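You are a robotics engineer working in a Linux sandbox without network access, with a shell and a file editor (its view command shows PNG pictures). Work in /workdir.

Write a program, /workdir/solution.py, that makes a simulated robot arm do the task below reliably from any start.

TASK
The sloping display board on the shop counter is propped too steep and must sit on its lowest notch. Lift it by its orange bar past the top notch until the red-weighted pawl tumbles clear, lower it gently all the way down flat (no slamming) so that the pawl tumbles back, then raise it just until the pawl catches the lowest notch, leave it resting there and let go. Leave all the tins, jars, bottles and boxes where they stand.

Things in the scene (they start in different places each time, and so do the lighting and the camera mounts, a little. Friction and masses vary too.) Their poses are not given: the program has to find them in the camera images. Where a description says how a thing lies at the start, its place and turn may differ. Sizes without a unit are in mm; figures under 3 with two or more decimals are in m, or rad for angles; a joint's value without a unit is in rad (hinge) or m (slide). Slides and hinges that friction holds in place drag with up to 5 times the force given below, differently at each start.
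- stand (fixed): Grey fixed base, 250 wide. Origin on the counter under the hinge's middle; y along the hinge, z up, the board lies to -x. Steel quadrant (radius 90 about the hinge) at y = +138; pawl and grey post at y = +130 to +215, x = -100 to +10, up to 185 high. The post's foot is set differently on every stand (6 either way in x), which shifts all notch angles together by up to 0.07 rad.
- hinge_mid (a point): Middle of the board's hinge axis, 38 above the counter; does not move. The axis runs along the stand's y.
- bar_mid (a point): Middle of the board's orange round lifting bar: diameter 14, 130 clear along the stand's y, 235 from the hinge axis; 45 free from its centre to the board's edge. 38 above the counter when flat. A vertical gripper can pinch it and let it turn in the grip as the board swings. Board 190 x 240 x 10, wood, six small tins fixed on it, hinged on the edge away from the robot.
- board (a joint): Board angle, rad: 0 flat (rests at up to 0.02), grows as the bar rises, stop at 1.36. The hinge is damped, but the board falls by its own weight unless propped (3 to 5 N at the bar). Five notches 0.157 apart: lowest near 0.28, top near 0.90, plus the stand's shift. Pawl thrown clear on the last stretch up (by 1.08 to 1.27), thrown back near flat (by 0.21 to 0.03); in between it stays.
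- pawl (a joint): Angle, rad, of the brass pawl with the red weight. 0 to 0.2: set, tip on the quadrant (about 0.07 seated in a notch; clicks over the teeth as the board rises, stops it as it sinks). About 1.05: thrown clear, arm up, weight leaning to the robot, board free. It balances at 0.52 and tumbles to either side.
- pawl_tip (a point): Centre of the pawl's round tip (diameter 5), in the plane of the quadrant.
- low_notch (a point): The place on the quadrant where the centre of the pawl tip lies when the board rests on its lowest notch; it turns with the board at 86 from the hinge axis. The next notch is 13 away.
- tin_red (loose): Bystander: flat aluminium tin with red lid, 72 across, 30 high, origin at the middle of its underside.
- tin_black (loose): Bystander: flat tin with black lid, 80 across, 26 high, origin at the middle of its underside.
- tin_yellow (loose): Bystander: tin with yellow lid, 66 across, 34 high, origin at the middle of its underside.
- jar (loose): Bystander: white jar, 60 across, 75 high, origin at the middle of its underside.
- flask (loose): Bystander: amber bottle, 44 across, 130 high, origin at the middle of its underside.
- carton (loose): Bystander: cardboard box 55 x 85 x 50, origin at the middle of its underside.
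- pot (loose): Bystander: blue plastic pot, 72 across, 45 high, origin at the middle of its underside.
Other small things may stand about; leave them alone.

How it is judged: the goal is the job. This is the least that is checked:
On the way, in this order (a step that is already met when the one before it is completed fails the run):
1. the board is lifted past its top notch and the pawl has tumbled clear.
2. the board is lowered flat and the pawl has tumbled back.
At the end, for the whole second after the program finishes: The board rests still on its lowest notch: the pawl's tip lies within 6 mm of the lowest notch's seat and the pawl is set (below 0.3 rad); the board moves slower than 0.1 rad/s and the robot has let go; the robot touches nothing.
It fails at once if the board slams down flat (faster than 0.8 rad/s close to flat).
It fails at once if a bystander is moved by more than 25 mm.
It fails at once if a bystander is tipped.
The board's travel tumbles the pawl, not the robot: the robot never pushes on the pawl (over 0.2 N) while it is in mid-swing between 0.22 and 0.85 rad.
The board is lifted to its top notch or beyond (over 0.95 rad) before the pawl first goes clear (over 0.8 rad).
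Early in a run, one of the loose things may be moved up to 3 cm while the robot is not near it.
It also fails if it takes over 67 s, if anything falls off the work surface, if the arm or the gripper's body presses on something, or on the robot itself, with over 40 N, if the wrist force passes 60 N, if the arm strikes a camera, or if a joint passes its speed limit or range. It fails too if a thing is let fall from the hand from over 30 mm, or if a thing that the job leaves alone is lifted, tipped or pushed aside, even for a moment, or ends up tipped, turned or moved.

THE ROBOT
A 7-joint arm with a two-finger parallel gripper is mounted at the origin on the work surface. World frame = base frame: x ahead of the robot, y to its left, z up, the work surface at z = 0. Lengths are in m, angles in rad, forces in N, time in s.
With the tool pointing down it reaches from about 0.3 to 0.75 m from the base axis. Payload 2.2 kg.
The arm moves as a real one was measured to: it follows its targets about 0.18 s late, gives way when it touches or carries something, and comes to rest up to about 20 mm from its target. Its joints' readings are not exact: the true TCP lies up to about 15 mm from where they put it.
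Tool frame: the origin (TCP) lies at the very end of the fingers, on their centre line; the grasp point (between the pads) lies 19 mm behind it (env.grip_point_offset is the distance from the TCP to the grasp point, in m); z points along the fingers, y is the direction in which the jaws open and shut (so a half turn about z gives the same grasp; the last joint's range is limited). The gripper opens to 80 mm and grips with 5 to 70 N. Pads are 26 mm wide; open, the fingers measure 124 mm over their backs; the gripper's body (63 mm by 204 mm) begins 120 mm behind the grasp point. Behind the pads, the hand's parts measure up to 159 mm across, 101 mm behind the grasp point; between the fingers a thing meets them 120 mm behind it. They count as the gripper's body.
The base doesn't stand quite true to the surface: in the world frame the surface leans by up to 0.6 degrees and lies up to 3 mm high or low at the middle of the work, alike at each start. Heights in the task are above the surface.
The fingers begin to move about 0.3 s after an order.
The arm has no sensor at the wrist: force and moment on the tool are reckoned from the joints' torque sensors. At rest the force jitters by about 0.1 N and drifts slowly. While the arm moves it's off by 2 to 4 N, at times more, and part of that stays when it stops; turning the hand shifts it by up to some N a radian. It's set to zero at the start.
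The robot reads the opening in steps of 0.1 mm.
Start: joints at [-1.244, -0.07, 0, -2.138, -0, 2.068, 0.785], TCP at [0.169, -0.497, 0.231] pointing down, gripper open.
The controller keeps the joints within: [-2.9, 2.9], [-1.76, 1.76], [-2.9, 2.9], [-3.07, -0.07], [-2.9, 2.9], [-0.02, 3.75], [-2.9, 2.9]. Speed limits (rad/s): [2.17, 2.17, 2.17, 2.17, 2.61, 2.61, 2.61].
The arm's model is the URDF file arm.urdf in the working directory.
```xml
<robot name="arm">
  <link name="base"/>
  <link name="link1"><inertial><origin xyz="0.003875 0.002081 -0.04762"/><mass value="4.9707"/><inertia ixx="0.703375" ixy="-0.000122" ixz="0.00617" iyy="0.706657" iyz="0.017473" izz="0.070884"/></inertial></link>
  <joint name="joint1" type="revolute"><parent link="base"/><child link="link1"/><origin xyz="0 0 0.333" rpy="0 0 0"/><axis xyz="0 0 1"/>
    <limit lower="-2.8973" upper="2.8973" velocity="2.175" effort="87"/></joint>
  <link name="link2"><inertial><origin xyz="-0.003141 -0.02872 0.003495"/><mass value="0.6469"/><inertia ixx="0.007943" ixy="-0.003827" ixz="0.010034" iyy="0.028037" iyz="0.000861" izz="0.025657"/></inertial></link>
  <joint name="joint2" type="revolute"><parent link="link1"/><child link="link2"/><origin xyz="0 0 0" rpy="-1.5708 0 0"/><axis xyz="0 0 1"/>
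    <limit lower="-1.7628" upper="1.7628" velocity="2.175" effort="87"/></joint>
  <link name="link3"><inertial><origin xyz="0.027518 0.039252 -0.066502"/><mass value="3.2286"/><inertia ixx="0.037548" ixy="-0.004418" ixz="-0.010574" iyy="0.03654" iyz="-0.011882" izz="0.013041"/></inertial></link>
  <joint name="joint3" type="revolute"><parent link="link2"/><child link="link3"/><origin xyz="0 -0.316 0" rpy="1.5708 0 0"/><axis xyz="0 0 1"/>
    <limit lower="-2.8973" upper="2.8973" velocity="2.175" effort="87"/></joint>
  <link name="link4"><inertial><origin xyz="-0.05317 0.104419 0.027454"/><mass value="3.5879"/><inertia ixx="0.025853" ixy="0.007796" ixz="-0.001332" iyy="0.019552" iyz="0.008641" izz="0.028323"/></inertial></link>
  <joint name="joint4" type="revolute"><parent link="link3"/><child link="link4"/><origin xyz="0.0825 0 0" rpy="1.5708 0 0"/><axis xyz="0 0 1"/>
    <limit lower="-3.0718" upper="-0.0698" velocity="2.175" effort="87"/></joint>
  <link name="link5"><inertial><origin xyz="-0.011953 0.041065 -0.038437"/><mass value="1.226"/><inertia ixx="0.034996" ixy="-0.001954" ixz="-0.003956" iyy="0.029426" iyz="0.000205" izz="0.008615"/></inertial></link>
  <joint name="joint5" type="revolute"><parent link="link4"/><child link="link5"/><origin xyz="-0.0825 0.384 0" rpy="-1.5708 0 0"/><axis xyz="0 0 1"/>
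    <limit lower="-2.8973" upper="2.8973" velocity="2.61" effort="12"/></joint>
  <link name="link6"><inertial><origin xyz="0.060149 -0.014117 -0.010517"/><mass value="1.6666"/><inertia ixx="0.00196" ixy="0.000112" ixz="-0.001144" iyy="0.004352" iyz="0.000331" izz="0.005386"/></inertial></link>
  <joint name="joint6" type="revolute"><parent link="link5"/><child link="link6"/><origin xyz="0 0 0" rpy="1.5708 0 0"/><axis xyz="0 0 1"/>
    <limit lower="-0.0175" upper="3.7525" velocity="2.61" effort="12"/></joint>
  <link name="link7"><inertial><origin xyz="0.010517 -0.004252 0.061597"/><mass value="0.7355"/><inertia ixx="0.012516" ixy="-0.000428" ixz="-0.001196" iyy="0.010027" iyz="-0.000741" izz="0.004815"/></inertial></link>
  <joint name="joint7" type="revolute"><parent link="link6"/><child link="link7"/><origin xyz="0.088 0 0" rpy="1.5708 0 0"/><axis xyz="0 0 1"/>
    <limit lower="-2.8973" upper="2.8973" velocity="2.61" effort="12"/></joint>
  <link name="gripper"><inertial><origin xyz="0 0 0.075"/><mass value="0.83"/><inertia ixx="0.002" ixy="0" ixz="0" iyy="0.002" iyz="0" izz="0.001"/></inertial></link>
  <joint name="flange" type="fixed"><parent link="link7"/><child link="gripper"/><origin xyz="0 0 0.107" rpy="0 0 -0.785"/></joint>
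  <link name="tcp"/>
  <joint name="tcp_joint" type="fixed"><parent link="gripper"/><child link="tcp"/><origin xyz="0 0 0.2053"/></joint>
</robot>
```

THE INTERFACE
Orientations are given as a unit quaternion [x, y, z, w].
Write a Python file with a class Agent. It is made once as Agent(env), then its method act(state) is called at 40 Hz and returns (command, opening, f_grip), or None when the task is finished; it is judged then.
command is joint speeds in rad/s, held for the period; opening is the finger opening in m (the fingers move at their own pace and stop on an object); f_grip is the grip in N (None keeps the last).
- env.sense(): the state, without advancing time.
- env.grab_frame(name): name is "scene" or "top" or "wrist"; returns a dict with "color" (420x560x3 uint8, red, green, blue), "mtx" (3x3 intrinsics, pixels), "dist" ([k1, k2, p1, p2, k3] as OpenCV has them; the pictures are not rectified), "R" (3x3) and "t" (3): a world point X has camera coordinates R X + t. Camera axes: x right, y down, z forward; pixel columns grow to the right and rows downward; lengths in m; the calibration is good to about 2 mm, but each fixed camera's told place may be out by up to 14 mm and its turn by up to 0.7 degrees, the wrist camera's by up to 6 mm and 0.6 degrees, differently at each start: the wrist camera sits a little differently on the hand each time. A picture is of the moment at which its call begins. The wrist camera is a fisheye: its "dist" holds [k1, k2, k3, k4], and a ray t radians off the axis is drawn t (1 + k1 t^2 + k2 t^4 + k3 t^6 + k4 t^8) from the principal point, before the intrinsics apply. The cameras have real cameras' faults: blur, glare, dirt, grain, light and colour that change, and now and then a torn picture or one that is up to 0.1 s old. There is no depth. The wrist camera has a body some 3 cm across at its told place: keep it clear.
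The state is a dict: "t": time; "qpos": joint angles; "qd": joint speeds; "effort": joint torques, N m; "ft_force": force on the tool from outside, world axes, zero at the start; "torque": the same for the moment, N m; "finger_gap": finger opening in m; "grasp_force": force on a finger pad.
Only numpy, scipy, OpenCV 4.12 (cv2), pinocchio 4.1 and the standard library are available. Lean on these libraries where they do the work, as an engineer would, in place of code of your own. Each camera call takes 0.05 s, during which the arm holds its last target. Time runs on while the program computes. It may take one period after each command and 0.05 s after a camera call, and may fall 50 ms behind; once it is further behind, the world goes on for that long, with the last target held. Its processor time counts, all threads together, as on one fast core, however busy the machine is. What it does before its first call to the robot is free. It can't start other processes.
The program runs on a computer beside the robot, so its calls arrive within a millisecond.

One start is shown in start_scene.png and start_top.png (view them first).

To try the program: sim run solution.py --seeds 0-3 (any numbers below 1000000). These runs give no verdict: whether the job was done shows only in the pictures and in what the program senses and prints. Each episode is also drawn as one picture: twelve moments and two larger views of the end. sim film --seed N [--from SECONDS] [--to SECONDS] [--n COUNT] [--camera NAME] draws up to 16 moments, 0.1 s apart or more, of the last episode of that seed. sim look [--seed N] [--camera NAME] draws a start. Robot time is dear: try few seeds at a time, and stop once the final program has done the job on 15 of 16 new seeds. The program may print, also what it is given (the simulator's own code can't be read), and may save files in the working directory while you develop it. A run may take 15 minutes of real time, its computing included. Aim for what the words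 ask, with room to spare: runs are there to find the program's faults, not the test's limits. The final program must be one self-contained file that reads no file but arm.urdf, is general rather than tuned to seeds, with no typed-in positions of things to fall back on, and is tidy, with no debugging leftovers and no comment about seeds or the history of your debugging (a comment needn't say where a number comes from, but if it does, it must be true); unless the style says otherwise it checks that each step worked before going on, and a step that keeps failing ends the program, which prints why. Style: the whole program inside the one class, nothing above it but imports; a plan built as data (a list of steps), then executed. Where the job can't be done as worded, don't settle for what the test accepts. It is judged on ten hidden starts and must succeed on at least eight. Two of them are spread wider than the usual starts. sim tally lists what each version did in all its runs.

View /workdir/start_scene.png

View /workdir/start_top.png

```bash
cd /workdir; ls -la; sim --help; sim run --help; sim look --help; sim film --help; nproc; python3 -V
```

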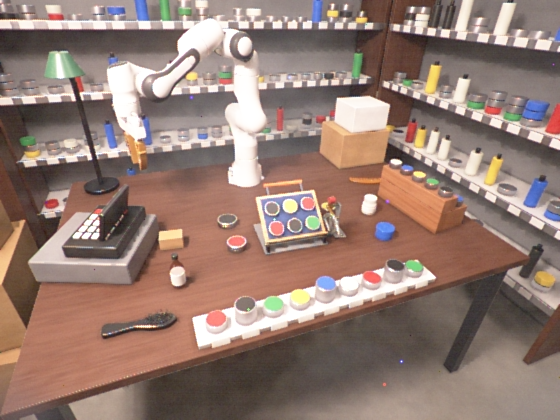

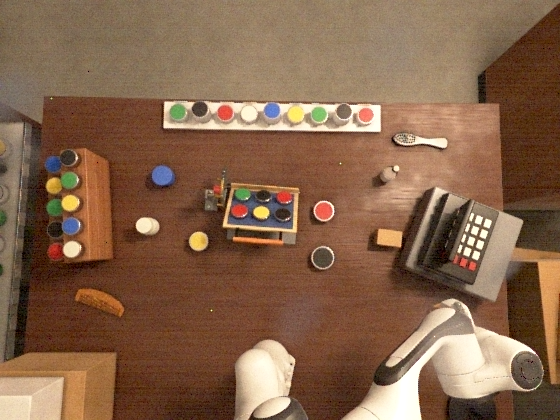

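```text
total 800
drwxr-xr-x  3 agent agent   4096 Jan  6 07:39 .
drwxr-xr-x 23 root  root    4096 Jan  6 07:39 ..
-rw-r--r--  1 agent agent   3568 Jan  1  1970 arm.urdf
drwxr-xr-x  2 agent agent   4096 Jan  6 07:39 pics
-rw-r--r--  1 agent agent 354406 Jan  1  1970 start_scene.png
-rw-r--r--  1 agent agent 445713 Jan  1  1970 start_top.png
usage: sim [-h] {run,look,film,tally} ...

positional arguments:
  {run,look,film,tally}

options:
  -h, --help            show this help message and exit
usage: sim run [-h] [--seeds SEEDS] [--film] program

positional arguments:
  program

options:
  -h, --help     show this help message and exit
  --seeds SEEDS
  --film
usage: sim look [-h] [--seed SEED] [--camera CAMERA]

options:
  -h, --help       show this help message and exit
  --seed SEED
  --camera CAMERA
usage: sim film [-h] [--seed SEED] [--from START] [--to STOP] [--n N]
                [--camera CAMERA]

options:
  -h, --help       show this help message and exit
  --seed SEED
  --from START
  --to STOP
  --n N
  --camera CAMERA
4
Python 3.13.15
```

```bash
cd /workdir; ls pics; python3 -c "
import cv2
a=cv2.imread('start_scene.png');b=cv2.imread('start_top.png')
a=cv2.resize(a[165:275,235:375],None,fx=6,fy=6,interpolation=cv2.INTER_CUBIC)
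b=cv2.resize(b[155:265,185:325],None,fx=6,fy=6,interpolation=cv2.INTER_CUBIC)
cv2.imwrite('/tmp/z.png',cv2.hconcat([a,b]))"; sim look --seed 1; sim look --seed 2 --camera wrist; sim tally
```

View /tmp/z.png

```text
picture: /workdir/pics/look_1.png
picture: /workdir/pics/look_2.png
no runs yet
```

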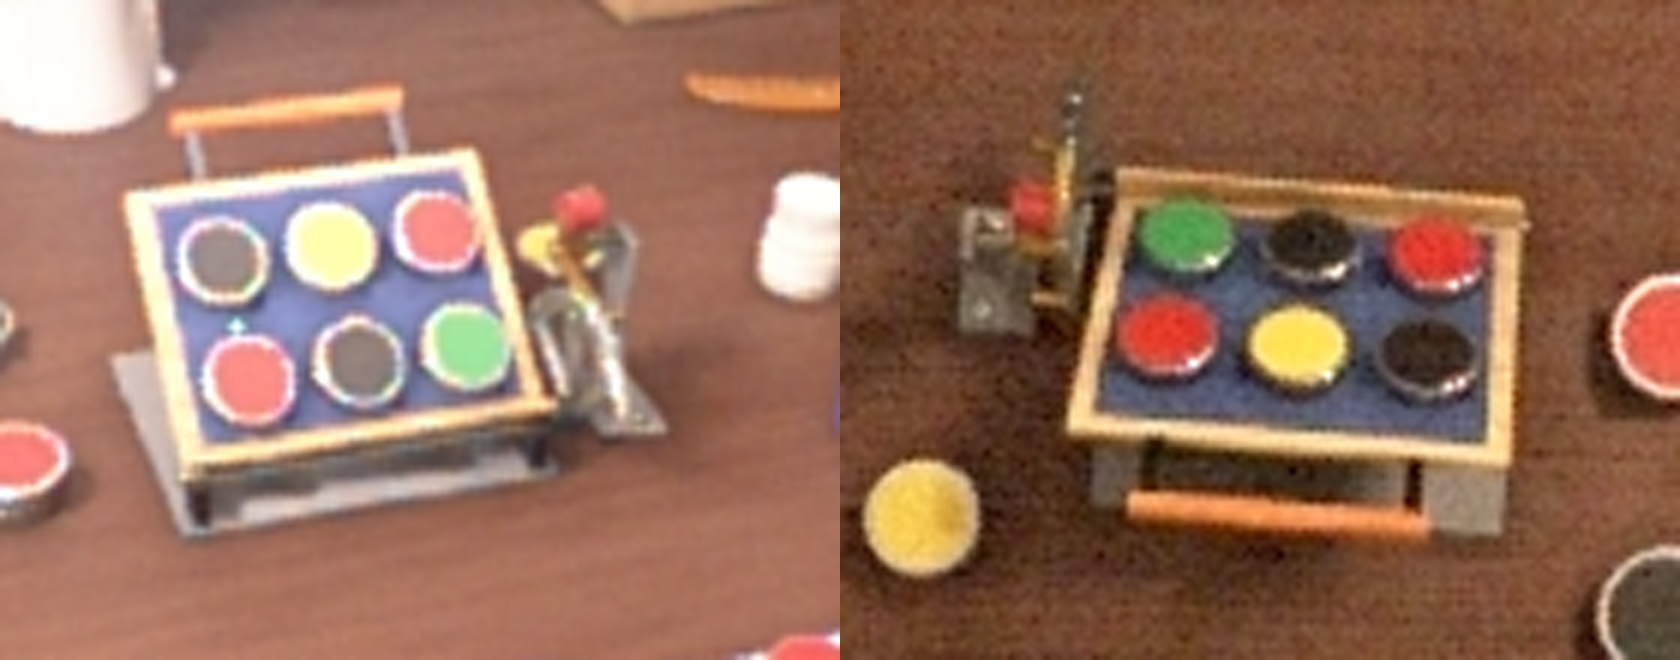

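View /workdir/pics/look_1.png

View /workdir/pics/look_2.png

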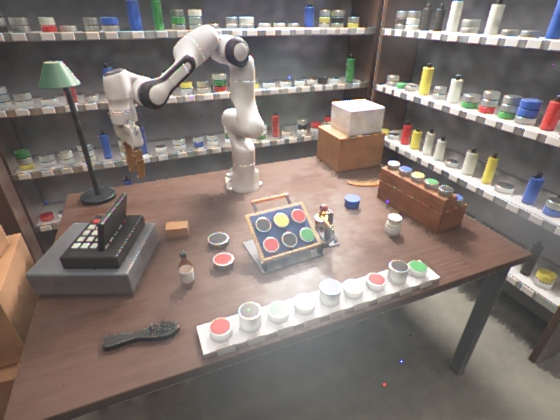

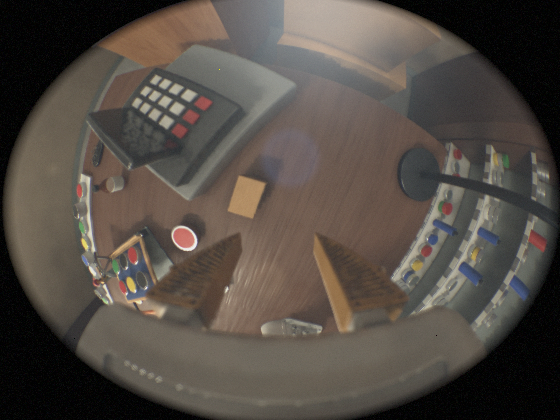

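```bash
cd /workdir; mkdir -p dev data; cat > dev/cap.py <<'E'
import numpy as np, pickle, time
class Agent:
    def __init__(s, env):
        s.env=env
    def act(s, st):
        d={'st':st,'gpo':s.env.grip_point_offset}
        d['fr']=[(n,s.env.grab_frame(n)) for n in ['top','scene','wrist','top','scene','top','scene']]
        pickle.dump(d,open('data/cap_%d.pkl'%(time.time()*1000),'wb'))
        print(st)
        for n,f in d['fr'][:3]: print(n,f['mtx'].round(1).tolist(),f['dist'],(-f['R'].T@f['t']).round(3),f['R'].round(3).tolist(), list(f))
        return None
E
time sim run dev/cap.py --seeds 0-7; ls data pics
```

```text
seed 0: ran (1.65 s)
  peaks (forces smoothed over 0.04 s; joint_speed as a share of its limit): {'wrist_N': 0.1, 'joint_speed': 0.0}
  printed:
    {'t': 0.0, 'qpos': array([-1.24400211e+00, -6.77119975e-02,  4.48170354e-06, -2.13924225e+00,
           -9.78280530e-08,  2.06790858e+00,  7.85004233e-01]), 'qd': array([-0.00302253, -0.00173076, -0.00232207, -0.00054373,  0.00147365,
            0.00484243,  0.00055373]), 'effort': array([ -0.0386667 , -28.25422373,  -0.10272368,  23.04401174,
             0.55181113,   2.50581519,   0.03440271]), 'ft_force': array([0., 0., 0.]), 'torque': array([-0.00328036, -0.00212186, -0.00493419]), 'grasp_force': 0.0, 'finger_gap': 0.08055100000000001}
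    top [[354.9, 0.0, 281.5], [0.0, 354.9, 221.7], [0.0, 0.0, 1.0]] [0.028 0.    0.    0.    0.   ] [ 0.369 -0.034  1.279] [[-0.013, -1.0, -0.003], [-0.993, 0.013, -0.12], [0.121, 0.002, -0.993]] ['color', 'mtx', 'dist', 'R', 't']
    scene [[342.5, 0.0, 279.1], [0.0, 342.1, 208.7], [0.0, 0.0, 1.0]] [-0.05472  0.0615   0.0004   0.00075 -0.02051] [ 1.529 -0.425  0.829] [[0.36, 0.933, 0.012], [0.488, -0.177, -0.855], [-0.795, 0.314, -0.519]] ['color', 'mtx', 'dist', 'R', 't']
    wrist [[190.0, 0.0, 279.4], [0.0, 169.1, 215.2], [0.0, 0.0, 1.0]] [-0.01477 -0.03108  0.00975 -0.00104] [ 0.194 -0.578  0.414] [[-0.947, -0.321, -0.0], [-0.308, 0.907, 0.287], [-0.092, 0.272, -0.958]] ['color', 'mtx', 'dist', 'R', 't']
seed 1: ran (1.65 s)
  peaks (forces smoothed over 0.04 s; joint_speed as a share of its limit): {'wrist_N': 0.1, 'joint_speed': 0.0}
  printed:
    {'t': 0.0, 'qpos': array([-1.24399935e+00, -6.77094728e-02,  6.39827386e-07, -2.13924499e+00,
            6.80381808e-07,  2.06791587e+00,  7.84998788e-01]), 'qd': array([-0.00259902, -0.00065519,  0.00320344,  0.00196173,  0.0018372 ,
            0.00264408,  0.00138346]), 'effort': array([ -0.03801804, -28.24939705,  -0.10040332,  23.04975737,
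             0.55611068,   2.50766897,   0.03432713]), 'ft_force': array([0., 0., 0.]), 'torque': array([ 0.00486911, -0.01114029,  0.00329597]), 'grasp_force': 0.0, 'finger_gap': 0.08055100000000001}
    top [[354.9, 0.0, 281.5], [0.0, 354.9, 221.7], [0.0, 0.0, 1.0]] [0.028 0.    0.    0.    0.   ] [ 0.341 -0.021  1.294] [[-0.02, -1.0, -0.012], [-0.991, 0.022, -0.129], [0.129, 0.01, -0.992]] ['color', 'mtx', 'dist', 'R', 't']
    scene [[342.5, 0.0, 279.1], [0.0, 342.1, 208.7], [0.0, 0.0, 1.0]] [-0.05472  0.0615   0.0004   0.00075 -0.02051] [ 1.536 -0.446  0.785] [[0.376, 0.927, 0.015], [0.47, -0.177, -0.865], [-0.799, 0.332, -0.502]] ['color', 'mtx', 'dist', 'R', 't']
    wrist [[190.0, 0.0, 279.4], [0.0, 169.1, 215.2], [0.0, 0.0, 1.0]] [-0.01477 -0.03108  0.00975 -0.00104] [ 0.194 -0.578  0.414] [[-0.947, -0.321, -0.0], [-0.308, 0.907, 0.287], [-0.092, 0.272, -0.958]] ['color', 'mtx', 'dist', 'R', 't']
seed 2: ran (1.65 s)
  peaks (forces smoothed over 0.04 s; joint_speed as a share of its limit): {'wrist_N': 0.1, 'joint_speed': 0.0}
  printed:
    {'t': 0.0, 'qpos': array([-1.24399564e+00, -6.77093785e-02,  2.41163223e-06, -2.13924251e+00,
           -2.31682347e-06,  2.06791808e+00,  7.85000624e-01]), 'qd': array([ 0.00167901,  0.00050034,  0.00181209, -0.00265512,  0.00147967,
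            0.00116633,  0.00048821]), 'effort': array([ -0.03875378, -28.25382739,  -0.10761717,  23.0439591 ,
             0.55313345,   2.50614277,   0.02918189]), 'ft_force': array([0., 0., 0.]), 'torque': array([ 0.00122627,  0.00639752, -0.00348433]), 'grasp_force': 0.0, 'finger_gap': 0.08055100000000001}
    top [[354.9, 0.0, 281.5], [0.0, 354.9, 221.7], [0.0, 0.0, 1.0]] [0.028 0.    0.    0.    0.   ] [ 0.359 -0.008  1.31 ] [[0.011, -1.0, 0.02], [-0.992, -0.013, -0.128], [0.128, -0.018, -0.992]] ['color', 'mtx', 'dist', 'R', 't']
    scene [[342.5, 0.0, 279.1], [0.0, 342.1, 208.7], [0.0, 0.0, 1.0]] [-0.05472  0.0615   0.0004   0.00075 -0.02051] [ 1.545 -0.411  0.806] [[0.353, 0.936, -0.012], [0.481, -0.192, -0.855], [-0.803, 0.296, -0.518]] ['color', 'mtx', 'dist', 'R', 't']
    wrist [[190.0, 0.0, 279.4], [0.0, 169.1, 215.2], [0.0, 0.0, 1.0]] [-0.01477 -0.03108  0.00975 -0.00104] [ 0.194 -0.578  0.414] [[-0.947, -0.321, -0.0], [-0.308, 0.907, 0.287], [-0.092, 0.272, -0.958]] ['color', 'mtx', 'dist', 'R', 't']
seed 3: ran (1.65 s)
  peaks (forces smoothed over 0.04 s; joint_speed as a share of its limit): {'wrist_N': 0.1, 'joint_speed': 0.0}
  printed:
    {'t': 0.0, 'qpos': array([-1.24399832e+00, -6.77098742e-02, -3.39890563e-07, -2.13924282e+00,
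            4.38811091e-06,  2.06791442e+00,  7.85001493e-01]), 'qd': array([ 1.67254169e-04,  1.07192745e-03, -4.95058037e-04, -1.98080487e-03,
            7.65436911e-05, -1.31644321e-03,  1.10530675e-04]), 'effort': array([ -0.03385344, -28.25176623,  -0.10509722,  23.03955112,
             0.55300797,   2.5089443 ,   0.03533448]), 'ft_force': array([0., 0., 0.]), 'torque': array([-0.0032406 , -0.00450502, -0.00688896]), 'grasp_force': 0.0, 'finger_gap': 0.08055100000000001}
    top [[354.9, 0.0, 281.5], [0.0, 354.9, 221.7], [0.0, 0.0, 1.0]] [0.028 0.    0.    0.    0.   ] [ 0.372 -0.024  1.307] [[0.024, -1.0, -0.008], [-0.995, -0.023, -0.096], [0.095, 0.01, -0.995]] ['color', 'mtx', 'dist', 'R', 't']
    scene [[342.5, 0.0, 279.1], [0.0, 342.1, 208.7], [0.0, 0.0, 1.0]] [-0.05472  0.0615   0.0004   0.00075 -0.02051] [ 1.548 -0.426  0.809] [[0.354, 0.935, -0.003], [0.489, -0.188, -0.852], [-0.797, 0.3, -0.524]] ['color', 'mtx', 'dist', 'R', 't']
    wrist [[190.0, 0.0, 279.4], [0.0, 169.1, 215.2], [0.0, 0.0, 1.0]] [-0.01477 -0.03108  0.00975 -0.00104] [ 0.194 -0.578  0.414] [[-0.947, -0.321, -0.0], [-0.308, 0.907, 0.287], [-0.092, 0.272, -0.958]] ['color', 'mtx', 'dist', 'R', 't']
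seed 4: ran (1.65 s)
  peaks (forces smoothed over 0.04 s; joint_speed as a share of its limit): {'wrist_N': 0.1, 'joint_speed': 0.0}
  printed:
    {'t': 0.0, 'qpos': array([-1.24399870e+00, -6.77093569e-02,  1.63371099e-06, -2.13924061e+00,
            1.25504127e-06,  2.06791423e+00,  7.84995515e-01]), 'qd': array([-0.00096373, -0.00181741, -0.00125312,  0.00013931,  0.00118731,
           -0.00013441,  0.00010302]), 'effort': array([-3.70216391e-02, -2.82577336e+01, -1.06861041e-01,  2.30448443e+01,
            5.50812253e-01,  2.51249700e+00,  2.80126248e-02]), 'ft_force': array([0., 0., 0.]), 'torque': array([ 0.01279567, -0.00919039,  0.01374109]), 'grasp_force': 0.0, 'finger_gap': 0.08055100000000001}
    top [[354.9, 0.0, 281.5], [0.0, 354.9, 221.7], [0.0, 0.0, 1.0]] [0.028 0.    0.    0.    0.   ] [ 0.345 -0.034  1.292] [[0.008, -1.0, -0.022], [-0.991, -0.005, -0.134], [0.134, 0.023, -0.991]] ['color', 'mtx', 'dist', 'R', 't']
    scene [[342.5, 0.0, 279.1], [0.0, 342.1, 208.7], [0.0, 0.0, 1.0]] [-0.05472  0.0615   0.0004   0.00075 -0.02051] [ 1.544 -0.403  0.816] [[0.354, 0.935, -0.009], [0.465, -0.184, -0.866], [-0.812, 0.302, -0.5]] ['color', 'mtx', 'dist', 'R', 't']
    wrist [[190.0, 0.0, 279.4], [0.0, 169.1, 215.2], [0.0, 0.0, 1.0]] [-0.01477 -0.03108  0.00975 -0.00104] [ 0.194 -0.578  0.414] [[-0.947, -0.321, -0.0], [-0.308, 0.907, 0.287], [-0.092, 0.272, -0.958]] ['color', 'mtx', 'dist', 'R', 't']
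seed 5: ran (1.65 s)
  peaks (forces smoothed over 0.04 s; joint_speed as a share of its limit): {'wrist_N': 0.1, 'joint_speed': 0.0}
  printed:
    {'t': 0.0, 'qpos': array([-1.24399811e+00, -6.77122779e-02,  9.17391769e-07, -2.13924702e+00,
            1.77836792e-06,  2.06791077e+00,  7.84994680e-01]), 'qd': array([-0.0015469 , -0.00309855,  0.00095718, -0.00058888,  0.00135313,
           -0.00320699, -0.00157613]), 'effort': array([ -0.03500844, -28.25890597,  -0.10243731,  23.03732942,
             0.54994127,   2.50494407,   0.0363724 ]), 'ft_force': array([0., 0., 0.]), 'torque': array([-0.00108138,  0.00289452,  0.00463994]), 'grasp_force': 0.0, 'finger_gap': 0.08055100000000001}
    top [[354.9, 0.0, 281.5], [0.0, 354.9, 221.7], [0.0, 0.0, 1.0]] [0.028 0.    0.    0.    0.   ] [ 0.357 -0.012  1.283] [[-0.021, -1.0, 0.012], [-0.993, 0.02, -0.117], [0.117, -0.014, -0.993]] ['color', 'mtx', 'dist', 'R', 't']
    scene [[342.5, 0.0, 279.1], [0.0, 342.1, 208.7], [0.0, 0.0, 1.0]] [-0.05472  0.0615   0.0004   0.00075 -0.02051] [ 1.539 -0.433  0.813] [[0.352, 0.936, 0.017], [0.485, -0.167, -0.858], [-0.8, 0.31, -0.513]] ['color', 'mtx', 'dist', 'R', 't']
    wrist [[190.0, 0.0, 279.4], [0.0, 169.1, 215.2], [0.0, 0.0, 1.0]] [-0.01477 -0.03108  0.00975 -0.00104] [ 0.194 -0.578  0.414] [[-0.947, -0.321, -0.0], [-0.308, 0.907, 0.287], [-0.092, 0.272, -0.958]] ['color', 'mtx', 'dist', 'R', 't']
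seed 6: ran (1.65 s)
  peaks (forces smoothed over 0.04 s; joint_speed as a share of its limit): {'wrist_N': 0.1, 'joint_speed': 0.0}
  printed:
    {'t': 0.0, 'qpos': array([-1.24400235e+00, -6.77127304e-02,  8.17888381e-07, -2.13924400e+00,
           -3.23234344e-06,  2.06791760e+00,  7.84999447e-01]), 'qd': array([ 6.45514537e-05, -2.04413394e-03, -8.47719817e-04,  3.53527509e-04,
            6.66005775e-04, -3.11356218e-04,  3.77291925e-04]), 'effort': array([ -0.03292838, -28.24964716,  -0.10251769,  23.0448776 ,
             0.54780848,   2.50861686,   0.03095724]), 'ft_force': array([0., 0., 0.]), 'torque': array([0.00562938, 0.00204859, 0.00261094]), 'grasp_force': 0.0, 'finger_gap': 0.08055100000000001}
    top [[354.9, 0.0, 281.5], [0.0, 354.9, 221.7], [0.0, 0.0, 1.0]] [0.028 0.    0.    0.    0.   ] [ 0.38  -0.036  1.291] [[0.014, -1.0, 0.0], [-0.994, -0.014, -0.108], [0.108, 0.001, -0.994]] ['color', 'mtx', 'dist', 'R', 't']
    scene [[342.5, 0.0, 279.1], [0.0, 342.1, 208.7], [0.0, 0.0, 1.0]] [-0.05472  0.0615   0.0004   0.00075 -0.02051] [ 1.533 -0.426  0.821] [[0.364, 0.931, 0.012], [0.488, -0.18, -0.854], [-0.793, 0.316, -0.52]] ['color', 'mtx', 'dist', 'R', 't']
    wrist [[190.0, 0.0, 279.4], [0.0, 169.1, 215.2], [0.0, 0.0, 1.0]] [-0.01477 -0.03108  0.00975 -0.00104] [ 0.194 -0.578  0.414] [[-0.947, -0.321, -0.0], [-0.308, 0.907, 0.287], [-0.092, 0.272, -0.958]] ['color', 'mtx', 'dist', 'R', 't']
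seed 7: ran (1.65 s)
  peaks (forces smoothed over 0.04 s; joint_speed as a share of its limit): {'wrist_N': 0.1, 'joint_speed': 0.0}
  printed:
    {'t': 0.0, 'qpos': array([-1.24400135e+00, -6.77092629e-02,  2.30914424e-07, -2.13924808e+00,
            1.27724899e-06,  2.06791166e+00,  7.84999302e-01]), 'qd': array([ 4.72921157e-06, -2.77090763e-04,  2.45317237e-03, -2.20353909e-03,
            1.14377719e-03,  1.57876988e-03, -9.81521859e-04]), 'effort': array([ -0.02876283, -28.25717424,  -0.11054521,  23.04934419,
             0.55045737,   2.50062602,   0.03475746]), 'ft_force': array([0., 0., 0.]), 'torque': array([-0.00687163,  0.00460183,  0.01246665]), 'grasp_force': 0.0, 'finger_gap': 0.08055100000000001}
    top [[354.9, 0.0, 281.5], [0.0, 354.9, 221.7], [0.0, 0.0, 1.0]] [0.028 0.    0.    0.    0.   ] [ 0.338 -0.034  1.279] [[0.032, -0.999, -0.018], [-0.989, -0.03, -0.142], [0.141, 0.022, -0.99]] ['color', 'mtx', 'dist', 'R', 't']
    scene [[342.5, 0.0, 279.1], [0.0, 342.1, 208.7], [0.0, 0.0, 1.0]] [-0.05472  0.0615   0.0004   0.00075 -0.02051] [ 1.519 -0.433  0.786] [[0.384, 0.923, -0.019], [0.459, -0.209, -0.864], [-0.801, 0.323, -0.504]] ['color', 'mtx', 'dist', 'R', 't']
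    wrist [[190.0, 0.0, 279.4], [0.0, 169.1, 215.2], [0.0, 0.0, 1.0]] [-0.01477 -0.03108  0.00975 -0.00104] [ 0.194 -0.578  0.414] [[-0.947, -0.321, -0.0], [-0.308, 0.907, 0.287], [-0.092, 0.272, -0.958]] ['color', 'mtx', 'dist', 'R', 't']
8 run
data:
cap_1799221234224.pkl
cap_1799221234369.pkl
cap_1799221235564.pkl
cap_1799221235761.pkl
cap_1799221241292.pkl
cap_1799221241595.pkl
cap_1799221242533.pkl
cap_1799221242861.pkl

pics:
look_1.png
look_2.png

real	0m14.906s
user	0m0.027s
sys	0m0.008s
```

```bash
cd /workdir; cat > dev/m.py <<'E'
import pickle,glob,cv2,numpy as np
T=[];S=[]
for p in sorted(glob.glob('data/cap_*')):
    d=pickle.load(open(p,'rb'));print(d['gpo'])
    T.append(cv2.resize(d['fr'][0][1]['color'][130:300,160:380,::-1],None,fx=2,fy=2,interpolation=cv2.INTER_CUBIC))
    S.append(cv2.resize(d['fr'][1][1]['color'][135:305,180:400,::-1],None,fx=2,fy=2,interpolation=cv2.INTER_CUBIC))
cv2.imwrite('/tmp/z.png',cv2.vconcat([cv2.hconcat(T[:4]),cv2.hconcat(S[:4]),cv2.hconcat(T[4:8]),cv2.hconcat(S[4:8])]))
E
python3 dev/m.py
```

View /tmp/z.png

```text
0.0189
0.0189
0.0189
0.0189
0.0189
0.0189
0.0189
0.0189
```

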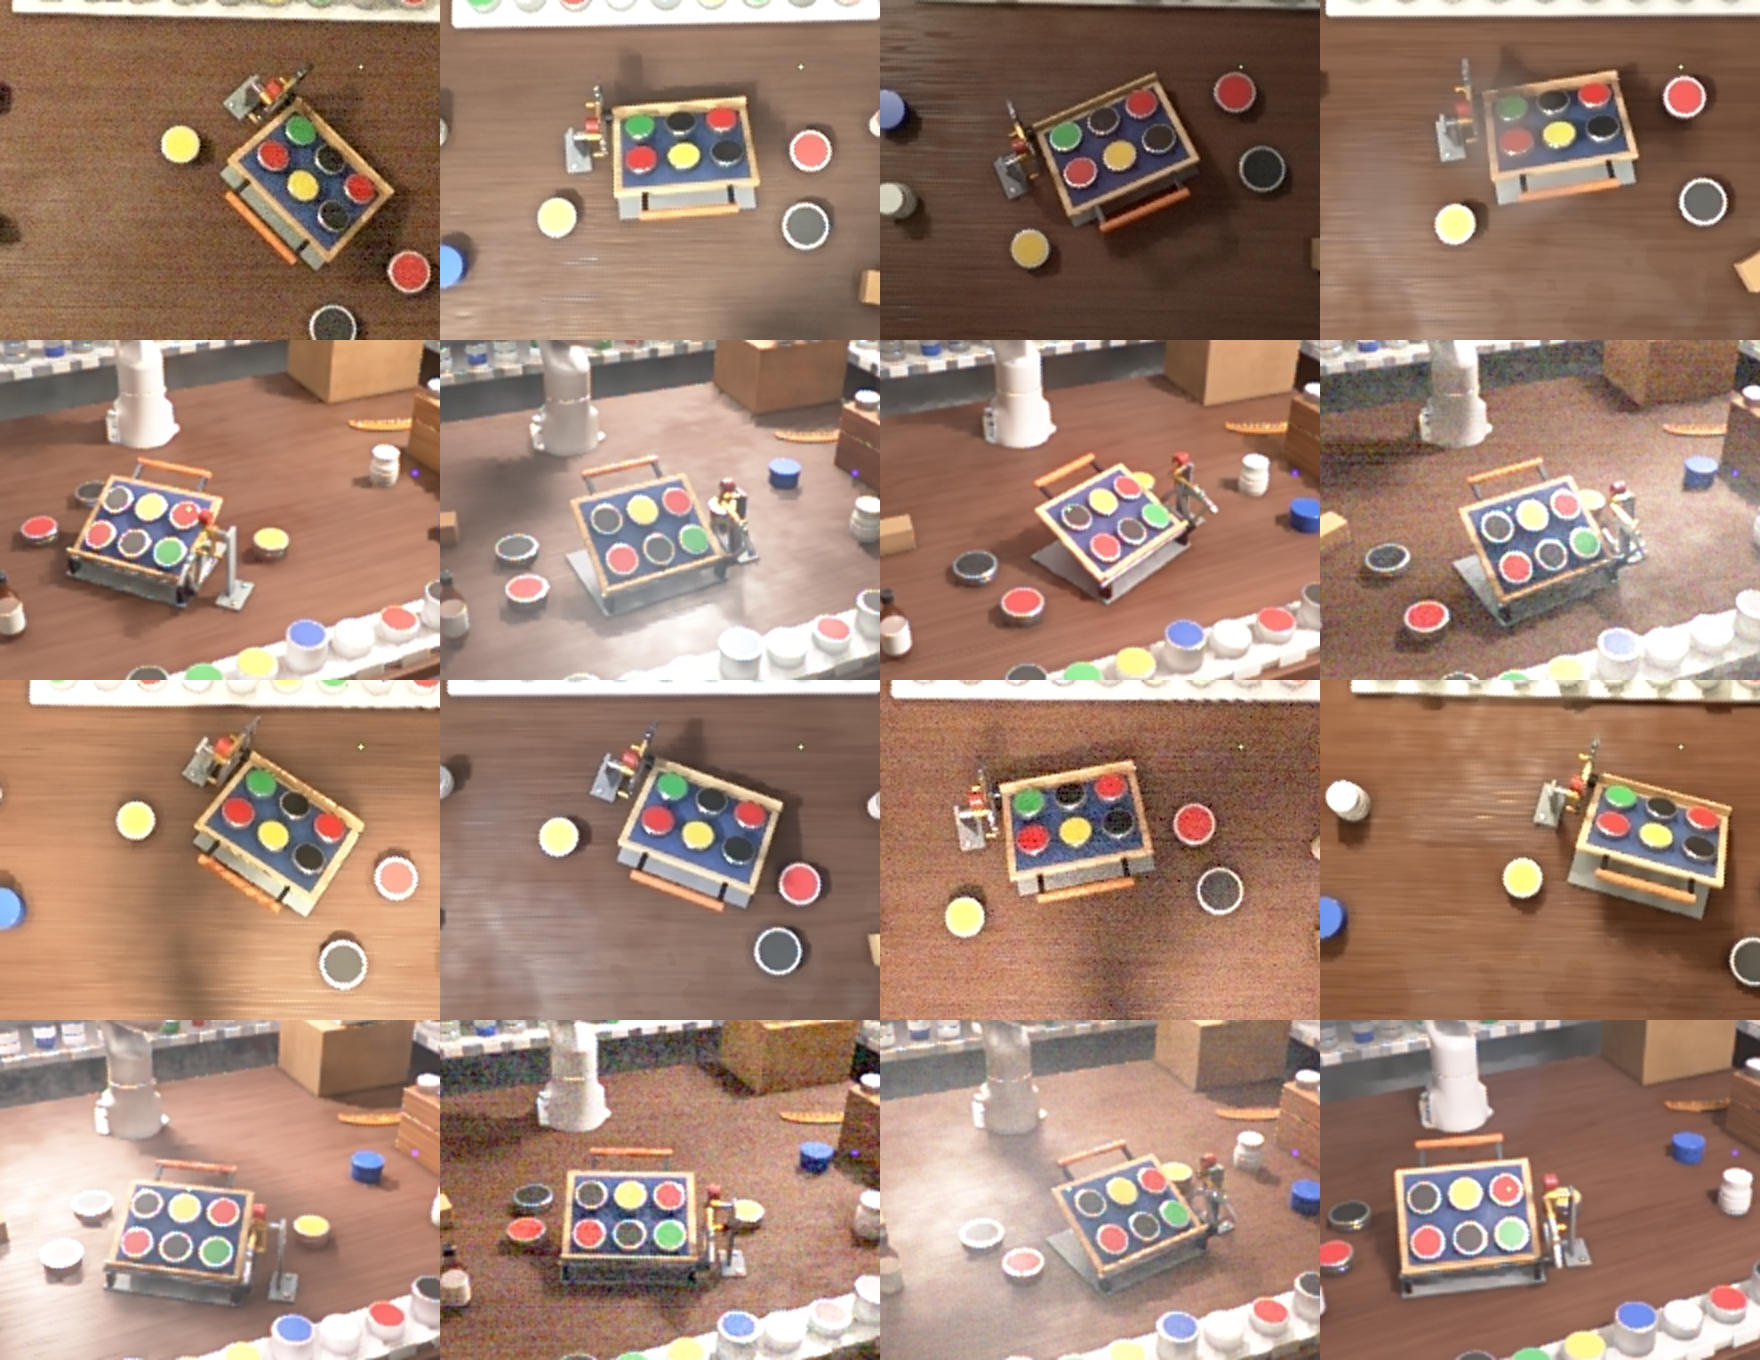

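```bash
cd /workdir; cat > dev/tri.py <<'E'
import pickle,glob,cv2,numpy as np
for p in sorted(glob.glob('data/cap_*')):
    d=pickle.load(open(p,'rb'));f=d['fr'][0][1]
    if abs((-f['R'].T@f['t'])[0]-0.341)<1e-3: break
a,b=d['fr'][0][1],d['fr'][1][1]
A=np.array([(640,126),(681,122),(721,118),(641,158),(684,156),(727,153),(640,214),(738,209),(613,191),(756,183),(746,98),(614,106),(593,127)],float)
B=np.array([(694,540),(658,549),(621,558),(677,501),(642,510),(605,518),(658,459),(584,473),(689,473),(572,496),(600,589),(723,557),(727,486)],float)
A=(A-[440,0]-.5)/2+[160,130];B=(B-[440,340]-.5)/2+[180,135]
u=lambda f,P:cv2.undistortPoints(P[:,None],f['mtx'],f['dist'])[:,0].T
X=cv2.triangulatePoints(np.c_[a['R'],a['t']],np.c_[b['R'],b['t']],u(a,A),u(b,B));X=(X[:3]/X[3]).T
np.set_printoptions(precision=4,suppress=True);print(X)
v=X[0]-X[2]+X[3]-X[5];v/=np.linalg.norm(v)
e=X[3:6].mean(0)-X[:3].mean(0);e-=v*(e@v);e/=np.linalg.norm(e);w=np.cross(v,e)
print(v,e,w,np.arcsin(e[2]))
print((X-X[6:8].mean(0))@np.c_[e,v,w]+[.235,0,0])
E
python3 dev/tri.py
```

```text
[[ 0.6038  0.0606  0.0629]
 [ 0.6088 -0.0133  0.0642]
 [ 0.6137 -0.0855  0.0659]
 [ 0.5378  0.0552  0.1117]
 [ 0.5403 -0.0176  0.1088]
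 [ 0.5437 -0.0912  0.1095]
 [ 0.4398  0.056   0.1532]
 [ 0.4452 -0.1011  0.1541]
 [ 0.4811  0.1033  0.1336]
 [ 0.4885 -0.1361  0.1346]
 [ 0.6544 -0.136   0.0405]
 [ 0.6448  0.1056  0.041 ]
 [ 0.5842  0.1319  0.1543]]
[-0.0541  0.9985 -0.0024] [-0.8304 -0.0437  0.5555] [0.5546 0.0321 0.8315] 0.5889774616199412
[[ 0.047   0.0746  0.0167]
 [ 0.0468  0.0005  0.0182]
 [ 0.0468 -0.0719  0.02  ]
 [ 0.1291  0.0726  0.0205]
 [ 0.1286 -0.0002  0.0171]
 [ 0.1294 -0.0739  0.0172]
 [ 0.2336  0.0786  0.0007]
 [ 0.2364 -0.0786 -0.0007]
 [ 0.1863  0.1236  0.0088]
 [ 0.1911 -0.1158  0.006 ]
 [ 0.0011 -0.1245  0.0197]
 [-0.0012  0.1173  0.0226]
 [ 0.1109  0.1466  0.0841]]
```

```bash
cd /workdir; cat > solution.py <<'E'
import cv2
import numpy as np
import pinocchio as pin
from scipy.optimize import least_squares
from scipy.spatial.transform import Rotation


class Agent:
    DT = 0.025
    LAG = 0.18
    HINGE_HEIGHT = 0.038
    BAR_RADIUS = 0.235
    LIDS = np.array([[-0.129, 0.0, 0.018], [-0.129, 0.073, 0.018], [-0.047, 0.073, 0.018],
                     [-0.047, -0.073, 0.018], [-0.047, 0.0, 0.018], [-0.129, -0.073, 0.018]])
    LID_COLOURS = ("yellow", "red", "green", "red", "black", "black")
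    LID_RADIUS = 0.025
    FELT = np.array([[-0.088, 0.0365, 0.006], [-0.088, -0.0365, 0.006],
                     [-0.160, 0.0365, 0.006], [-0.160, -0.0365, 0.006]])

    @staticmethod
    def project(frame, points):
        local = points.reshape(-1, 1, 3) @ frame["R"].T + frame["t"]
        lens = cv2.fisheye if len(frame["dist"]) == 4 else cv2
        pixels = lens.projectPoints(local, np.zeros(3), np.zeros(3), frame["mtx"], frame["dist"])[0]
        return pixels.reshape(points.shape[:-1] + (2,))

    @staticmethod
    def rays(frame, pixels):
        lens = cv2.fisheye if len(frame["dist"]) == 4 else cv2
        flat = lens.undistortPoints(pixels.reshape(-1, 1, 2), frame["mtx"], frame["dist"])[:, 0]
        return np.c_[flat, np.ones(len(flat))] @ frame["R"]

    @staticmethod
    def sample(image, pixels):
        return cv2.remap(image, pixels.astype(np.float32), None, cv2.INTER_LINEAR)

    @staticmethod
    def colour_maps(image):
        r, g, b = cv2.split(image)
        maps = {"red": r - np.maximum(g, b), "yellow": np.minimum(r, g) - b,
                "green": g - np.maximum(r, b), "blue": b - r}
        maps = {name: np.maximum(value, 0) for name, value in maps.items()}
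        maps["black"] = 255 - np.maximum(np.maximum(r, g), b)
        return maps

    @staticmethod
    def on_board(pose, points):
        return pose[:3] + Rotation.from_euler("ZY", pose[3:5]).apply(points)

    def search_board(self, frame):
        maps = self.colour_maps(cv2.GaussianBlur(frame["color"], (0, 0), 1.5))
        yellow = maps["yellow"] - cv2.blur(maps["yellow"], (41, 41))
        rows, cols = np.nonzero((yellow == cv2.dilate(yellow, np.ones((9, 9)))) & (yellow > 10))
        best = np.argsort(-yellow[rows, cols])[:60]
        rays = self.rays(frame, np.c_[cols, rows][best].astype(float))
        rays = rays[rays[:, 2] < -0.2]
        if not len(rays):
            return None
        eye = -frame["R"].T @ frame["t"]
        turns = np.stack(np.meshgrid(np.arange(-1.4, 1.41, 0.1), np.arange(0.2, 1.05, 0.2)), -1).reshape(-1, 2)
        marks = np.r_[self.LIDS[:4], self.FELT]
        offsets = marks @ Rotation.from_euler("ZY", turns).as_matrix().transpose(0, 2, 1)
        reach = (self.HINGE_HEIGHT + offsets[:, 0, 2] - eye[2]) / rays[:, 2:]
        hinges = eye + rays[:, None] * reach[..., None] - offsets[:, 0]
        pixels = self.project(frame, hinges[:, :, None] + offsets)
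        names = self.LID_COLOURS[:4] + ("blue",) * len(self.FELT)
        score = sum(np.log(self.sample(maps[name], pixels[:, :, k]) + 4) for k, name in enumerate(names))
        i, j = np.unravel_index(score.argmax(), score.shape)
        return np.r_[hinges[i, j], turns[j]]

    def match_lids(self, frame, pose):
        step, half, margin = 0.002, 22, 7
        axis = np.arange(-half, half + 1) * step
        grid = np.stack([*np.meshgrid(axis, axis), np.zeros((len(axis), len(axis)))], -1)
        radius = np.linalg.norm(grid, axis=-1)[margin:-margin, margin:-margin]
        disc = cv2.GaussianBlur((radius < self.LID_RADIUS).astype(np.float32), (0, 0), 1.0)
        found, pixels, scores = [], [], []
        for k, (lid, name) in enumerate(zip(self.LIDS[:4], self.LID_COLOURS)):
            world = self.on_board(pose, (lid + grid).reshape(-1, 3)).reshape(grid.shape)
            patch = self.colour_maps(self.sample(frame["color"], self.project(frame, world)))[name]
            fit = cv2.matchTemplate(patch, disc, cv2.TM_CCOEFF_NORMED)
            _, score, _, (x, y) = cv2.minMaxLoc(fit)
            if score < 0.6:
                continue
            weight = np.maximum(fit - 0.85 * score, 0).astype(np.float32)
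            m = cv2.moments(weight)
            shift = (np.array([m["m10"] / m["m00"], m["m01"] / m["m00"], margin]) - margin) * step
            found.append(k)
            scores.append(score)
            pixels.append(self.project(frame, self.on_board(pose, lid + shift)))
        self.scores = scores
        return found, np.array(pixels)

    def fit_board(self, frame, guess, spread):
        pose = guess
        for _ in range(3):
            found, pixels = self.match_lids(frame, pose)
            if len(found) < 3:
                return None
            def misfit(p):
                miss = self.project(frame, self.on_board(p, self.LIDS[found])) - pixels
                return np.r_[miss.ravel() / 0.3, (p - guess) / spread]
            result = least_squares(misfit, pose, method="lm")
            pose = result.x
        self.info = found, pixels, result.fun
        return pose
E
cat > dev/v1.py <<'E'
import sys;sys.path.insert(0,'.')
import pickle,glob,cv2,numpy as np,time
from solution import Agent
np.set_printoptions(precision=3,suppress=True,linewidth=200)
A=Agent.__new__(Agent)
for p in sorted(glob.glob('data/cap_*')):
    d=pickle.load(open(p,'rb'))
    for n in['top','scene']:
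      for f in [f for m,f in d['fr'] if m==n][:2]:
        f=dict(f,color=f['color'].astype(np.float32))
        t=time.time();g=A.search_board(f);t1=time.time();q=A.fit_board(f,g,np.array([.1,.1,.003,1,1]))
        print(n,g,q,np.array(A.scores),np.abs(A.info[2]).max().round(1),round(t1-t,3),round(time.time()-t1,3))
    print()
E
python3 dev/v1.py
```

```text
top [ 0.59  -0.215  0.038 -0.8    0.4  ] [ 0.59  -0.206  0.038 -0.773  0.48 ] [0.955 0.949 0.949 0.921] 1.1 0.044 0.024
top [ 0.593 -0.215  0.038 -0.8    0.4  ] [ 0.589 -0.206  0.038 -0.772  0.481] [0.957 0.954 0.952 0.93 ] 0.8 0.026 0.018
scene [ 0.592 -0.202  0.038 -0.8    0.6  ] [ 0.57  -0.196  0.036 -0.758  0.438] [0.95  0.851 0.937 0.898] 1.1 0.025 0.018
scene [ 0.587 -0.196  0.038 -0.8    0.6  ] [ 0.57  -0.196  0.036 -0.76   0.443] [0.951 0.853 0.936 0.894] 1.1 0.025 0.017

top [ 0.638 -0.002  0.038  0.1    0.6  ] [ 0.638 -0.003  0.037  0.077  0.615] [0.955 0.951 0.958 0.927] 1.0 0.029 0.017
top [ 0.642 -0.002  0.038  0.1    0.6  ] [ 0.638 -0.003  0.037  0.077  0.616] [0.956 0.952 0.957 0.931] 0.9 0.026 0.017
scene [ 0.668 -0.037  0.038  0.     0.6  ] [ 0.654 -0.022  0.037  0.072  0.537] [0.969 0.949 0.967 0.971] 0.7 0.019 0.021
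scene [ 0.668 -0.037  0.038  0.     0.6  ] [ 0.654 -0.022  0.037  0.072  0.538] [0.97  0.95  0.967 0.969] 0.7 0.023 0.018

top [0.644 0.039 0.038 0.4   0.4  ] [0.637 0.043 0.038 0.432 0.435] [0.962 0.95  0.947 0.935] 0.8 0.038 0.017
top [0.644 0.039 0.038 0.4   0.4  ] [0.637 0.043 0.038 0.432 0.445] [0.962 0.963 0.952 0.934] 0.6 0.034 0.016
scene [0.64  0.051 0.038 0.4   0.4  ] [0.63  0.054 0.036 0.426 0.375] [0.96  0.934 0.952 0.949] 1.2 0.033 0.021
scene [0.642 0.037 0.038 0.3   0.4  ] [0.63  0.054 0.036 0.426 0.375] [0.96  0.935 0.952 0.947] 1.2 0.037 0.018

top [ 0.708 -0.009  0.038  0.2    0.4  ] [ 0.69  -0.011  0.036  0.159  0.592] [0.949 0.939 0.89  0.919] 2.7 0.035 0.018
top [ 0.708 -0.009  0.038  0.2    0.4  ] [ 0.69  -0.011  0.036  0.159  0.592] [0.948 0.938 0.893 0.918] 2.7 0.025 0.017
scene [ 0.653 -0.014  0.038  0.2    0.8  ] [0.651 0.003 0.041 0.163 0.605] [0.939 0.916 0.924 0.967] 1.8 0.024 0.018
scene [ 0.661 -0.01   0.038  0.2    0.8  ] [0.65  0.003 0.04  0.158 0.598] [0.959 0.938 0.934 0.968] 1.9 0.026 0.017

top [ 0.648 -0.121  0.038 -0.6    0.4  ] [ 0.643 -0.113  0.036 -0.565  0.505] [0.957 0.949 0.957 0.934] 1.2 0.032 0.017
top [ 0.648 -0.121  0.038 -0.6    0.4  ] [ 0.643 -0.113  0.036 -0.567  0.503] [0.957 0.945 0.957 0.934] 1.3 0.027 0.016
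scene [ 0.623 -0.103  0.038 -0.5    0.4  ] [ 0.623 -0.114  0.04  -0.564  0.465] [0.955 0.955 0.921 0.929] 1.5 0.021 0.016
scene [ 0.621 -0.106  0.038 -0.5    0.4  ] [ 0.623 -0.114  0.04  -0.565  0.466] [0.957 0.959 0.923 0.93 ] 1.5 0.022 0.018

top [ 0.647 -0.099  0.038 -0.4    0.4  ] [ 0.643 -0.093  0.036 -0.37   0.487] [0.967 0.96  0.96  0.942] 1.4 0.021 0.017
top [ 0.647 -0.099  0.038 -0.4    0.4  ] [ 0.643 -0.093  0.037 -0.37   0.485] [0.968 0.96  0.961 0.946] 1.3 0.03 0.016
scene [ 0.647 -0.101  0.038 -0.4    0.6  ] [ 0.631 -0.097  0.038 -0.359  0.449] [0.966 0.954 0.959 0.963] 0.3 0.023 0.016
scene [ 0.647 -0.101  0.038 -0.4    0.6  ] [ 0.631 -0.097  0.038 -0.359  0.446] [0.97  0.955 0.952 0.961] 0.3 0.023 0.016

top [0.673 0.075 0.038 0.2   0.4  ] [0.665 0.069 0.038 0.213 0.504] [0.959 0.948 0.949 0.923] 1.0 0.034 0.016
top [0.677 0.068 0.038 0.2   0.4  ] [0.665 0.069 0.037 0.212 0.506] [0.959 0.948 0.944 0.921] 1.2 0.025 0.016
scene [0.67  0.063 0.038 0.2   0.6  ] [0.66  0.076 0.037 0.202 0.455] [0.967 0.938 0.937 0.963] 1.0 0.02 0.017
scene [0.67  0.063 0.038 0.2   0.6  ] [0.66  0.076 0.037 0.201 0.457] [0.965 0.935 0.941 0.964] 1.2 0.024 0.017

top [ 0.65  -0.182  0.038 -0.2    0.6  ] [ 0.637 -0.178  0.038 -0.232  0.722] [0.941 0.934 0.942 0.915] 0.8 0.034 0.018
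top [ 0.65  -0.178  0.038 -0.2    0.6  ] [ 0.637 -0.178  0.038 -0.233  0.722] [0.941 0.936 0.94  0.921] 0.7 0.026 0.016
scene [ 0.615 -0.17   0.038 -0.3    0.8  ] [ 0.611 -0.161  0.039 -0.25   0.722] [0.974 0.944 0.903 0.971] 0.7 0.02 0.016
scene [ 0.615 -0.17   0.038 -0.3    0.8  ] [ 0.611 -0.161  0.039 -0.25   0.719] [0.974 0.943 0.906 0.972] 0.7 0.022 0.016
```

```bash
cd /workdir; cp solution.py dev/vis.py; cat dev/vis.py > dev/t1.py; cat >> dev/t1.py <<'E'

    def __init__(self, env):
        self.env = env
        self.model = pin.buildModelFromUrdf("arm.urdf")
        self.data = self.model.createData()
        self.tcp = self.model.getFrameId("tcp")
        self.opening, self.grip = 0.08, 20
        self.log=[];self.frames=[]
        self.program = self.run()

    def act(self, state):
        self.state = state
        out = next(self.program, None)
        self.log.append((state, self.q_sent.copy(), self.q_goal.copy()))
        if out is None:
            import pickle,time
            pickle.dump((self.log,self.frames),open('data/t1_%d.pkl'%(time.time()*1000),'wb'))
        return out

    def fk(self, q):
        pin.framesForwardKinematics(self.model, self.data, q)
        return self.data.oMf[self.tcp].copy()

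    def ik(self, position, yaw, q, n=3):
        rotation = Rotation.from_euler("ZX", [yaw + np.pi / 2, np.pi]).as_matrix()
        q=q.copy()
        for _ in range(n):
            now = self.fk(q)
            error = np.r_[position - now.translation, pin.log3(rotation @ now.rotation.T)]
            J = pin.computeFrameJacobian(self.model, self.data, q, self.tcp, pin.LOCAL_WORLD_ALIGNED)
            J[:,2]=0
            dq = np.linalg.lstsq(J, error, rcond=1e-4)[0]
            q += dq/max(1,np.abs(dq).max()/0.3)
        return q

    def send(self, q):
        self.q_goal=q
        v=np.clip((q-self.q_sent)/self.DT,-1.5,1.5)
        self.q_sent=self.q_sent+v*self.DT
        return v,self.opening,self.grip

    def ramp(self, T):
        s=np.linspace(0,1,int(T/self.DT)+1)[1:]
        return s*s*(3-2*s)

    def grab(self,n):
        f=self.env.grab_frame(n);self.frames.append((n,self.state,f))
        return dict(f,color=f['color'].astype(np.float32))

    def line(self,p,yaw,T):
        p0=self.fk(self.q_goal).translation
        for s in self.ramp(T): yield self.send(self.ik(p0+s*(p-p0),yaw,self.q_goal))
    def wait(self,T):
        for s in self.ramp(T): yield self.send(self.q_goal)

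    def run(self):
        self.q_sent=self.state['qpos'].copy();self.q_goal=self.q_sent.copy()
        f=self.grab('top');pose=self.fit_board(f,self.search_board(f),np.array([.1,.1,.003,1,1]));print('top',pose)
        self.grab('scene')
        bar=self.on_board(pose,np.array([-.235,0,0]))
        p0=self.fk(self.q_goal).translation
        yield from self.line(p0+[0,0,.1],-1.244-np.pi/2,1)
        q0=self.q_goal
        g=self.on_board(pose,np.array([-.1,0,0]));g[2]=bar[2]+.07
        s0=q0.copy();s0[0]=0;s0[6]=-.785
        q1=self.ik(g,pose[3],s0,30)
        for s in self.ramp(3): yield self.send(q0+s*(q1-q0))
        for k,p in enumerate([g,bar+[0,0,.07],bar+[0,0,.035]]):
            if k: yield from self.line(p,pose[3],1)
            yield from self.wait(1)
            print('err',self.fk(self.state['qpos']).translation-p,self.state['qpos']-self.q_goal,self.state['ft_force'])
            f=self.grab('wrist');g=self.search_board(f);print('wrist',g,self.fit_board(f,g,np.array([.1,.1,.1,1,1])),self.scores)
            self.grab('wrist');self.grab('scene')
        self.opening=.04
        yield from self.wait(1.2)
        self.grab('wrist')
E
sed -i 's/^class Agent/np.set_printoptions(precision=4,suppress=True,linewidth=200)\nclass Agent/' dev/t1.py; sim run dev/t1.py --seeds 0-1
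```

```text
seed 0: ran (12.12 s, 0.05 s of it while the program computed)
  peaks (forces smoothed over 0.04 s; joint_speed as a share of its limit): {'wrist_N': 0.88, 'joint_speed': 0.34}
  printed:
    top [ 0.6903 -0.0107  0.0361  0.1595  0.5922]
    err [-0.0075  0.0039 -0.0033] [-0.0009 -0.0122  0.0067 -0.0228  0.      0.0006  0.0249] [ -4.5356 -11.7561  -2.035 ]
    wrist [ 0.6771 -0.0062  0.038   0.2     0.8   ] [ 0.6834 -0.02    0.0455  0.1575  0.6114] [0.9711986780166626, 0.9814057946205139, 0.9686340093612671, 0.9284338355064392]
    err [ 0.0023  0.0044 -0.0034] [ 0.0075  0.0244  0.0017  0.0219  0.     -0.0158  0.0268] [-4.5115 -9.5482 -0.8013]
    wrist [ 0.6918 -0.0029  0.038   0.2     0.6   ] [ 0.6895 -0.0167  0.0419  0.1742  0.5733] [0.9393465518951416, 0.9632803797721863, 0.9801210165023804, 0.910049557685852]
    err [-0.0015  0.0047 -0.0003] [ 0.0075  0.0051  0.0017  0.0077  0.     -0.0148  0.0268] [ -4.2039 -10.9076  -0.4653]
    wrist [0.7091 0.0023 0.038  0.2    0.4   ] [ 0.6908 -0.0164  0.0414  0.1775  0.5696] [0.9200981855392456, 0.9519927501678467, 0.9769718050956726, 0.8581947684288025]
seed 1: ran (12.07 s)
  peaks (forces smoothed over 0.04 s; joint_speed as a share of its limit): {'wrist_N': 0.9, 'joint_speed': 0.32}
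  printed:
    top [ 0.6382 -0.0034  0.0368  0.0767  0.6147]
    err [-0.0017  0.0031  0.0002] [-0.0016  0.0046  0.007   0.0087  0.     -0.0153  0.0247] [-4.3505  7.3626 -0.7104]
    wrist [ 0.6434 -0.0461  0.038   0.1     0.6   ] [ 0.6482 -0.0303  0.0472  0.0475  0.6186] [0.9637807011604309, 0.9781876802444458, 0.9509420990943909, 0.6079432964324951]
    err [ 0.0016  0.0049 -0.0029] [ 0.0088  0.0243  0.0026  0.0199  0.     -0.0149  0.0281] [-1.5098  8.4224  0.4295]
    wrist [ 0.6743 -0.0144  0.038   0.1     0.4   ] [ 0.6552 -0.0261  0.0441  0.0782  0.5728] [0.9445281028747559, 0.9620060324668884, 0.9689669609069824, 0.9194508194923401]
    err [-0.002  0.005  0.   ] [ 0.0088  0.0035  0.0026  0.0063  0.     -0.0145  0.0281] [-4.2461  8.0635  1.0082]
    wrist [ 0.6785 -0.0138  0.038   0.1     0.4   ] [ 0.6569 -0.0262  0.0428  0.0798  0.5674] [0.9361578822135925, 0.9543571472167969, 0.9655330777168274, 0.8582191467285156]
seed 0 drawn, picture: /workdir/pics/film_10_0.png
seed 1 drawn, picture: /workdir/pics/film_10_1.png
2 run
```

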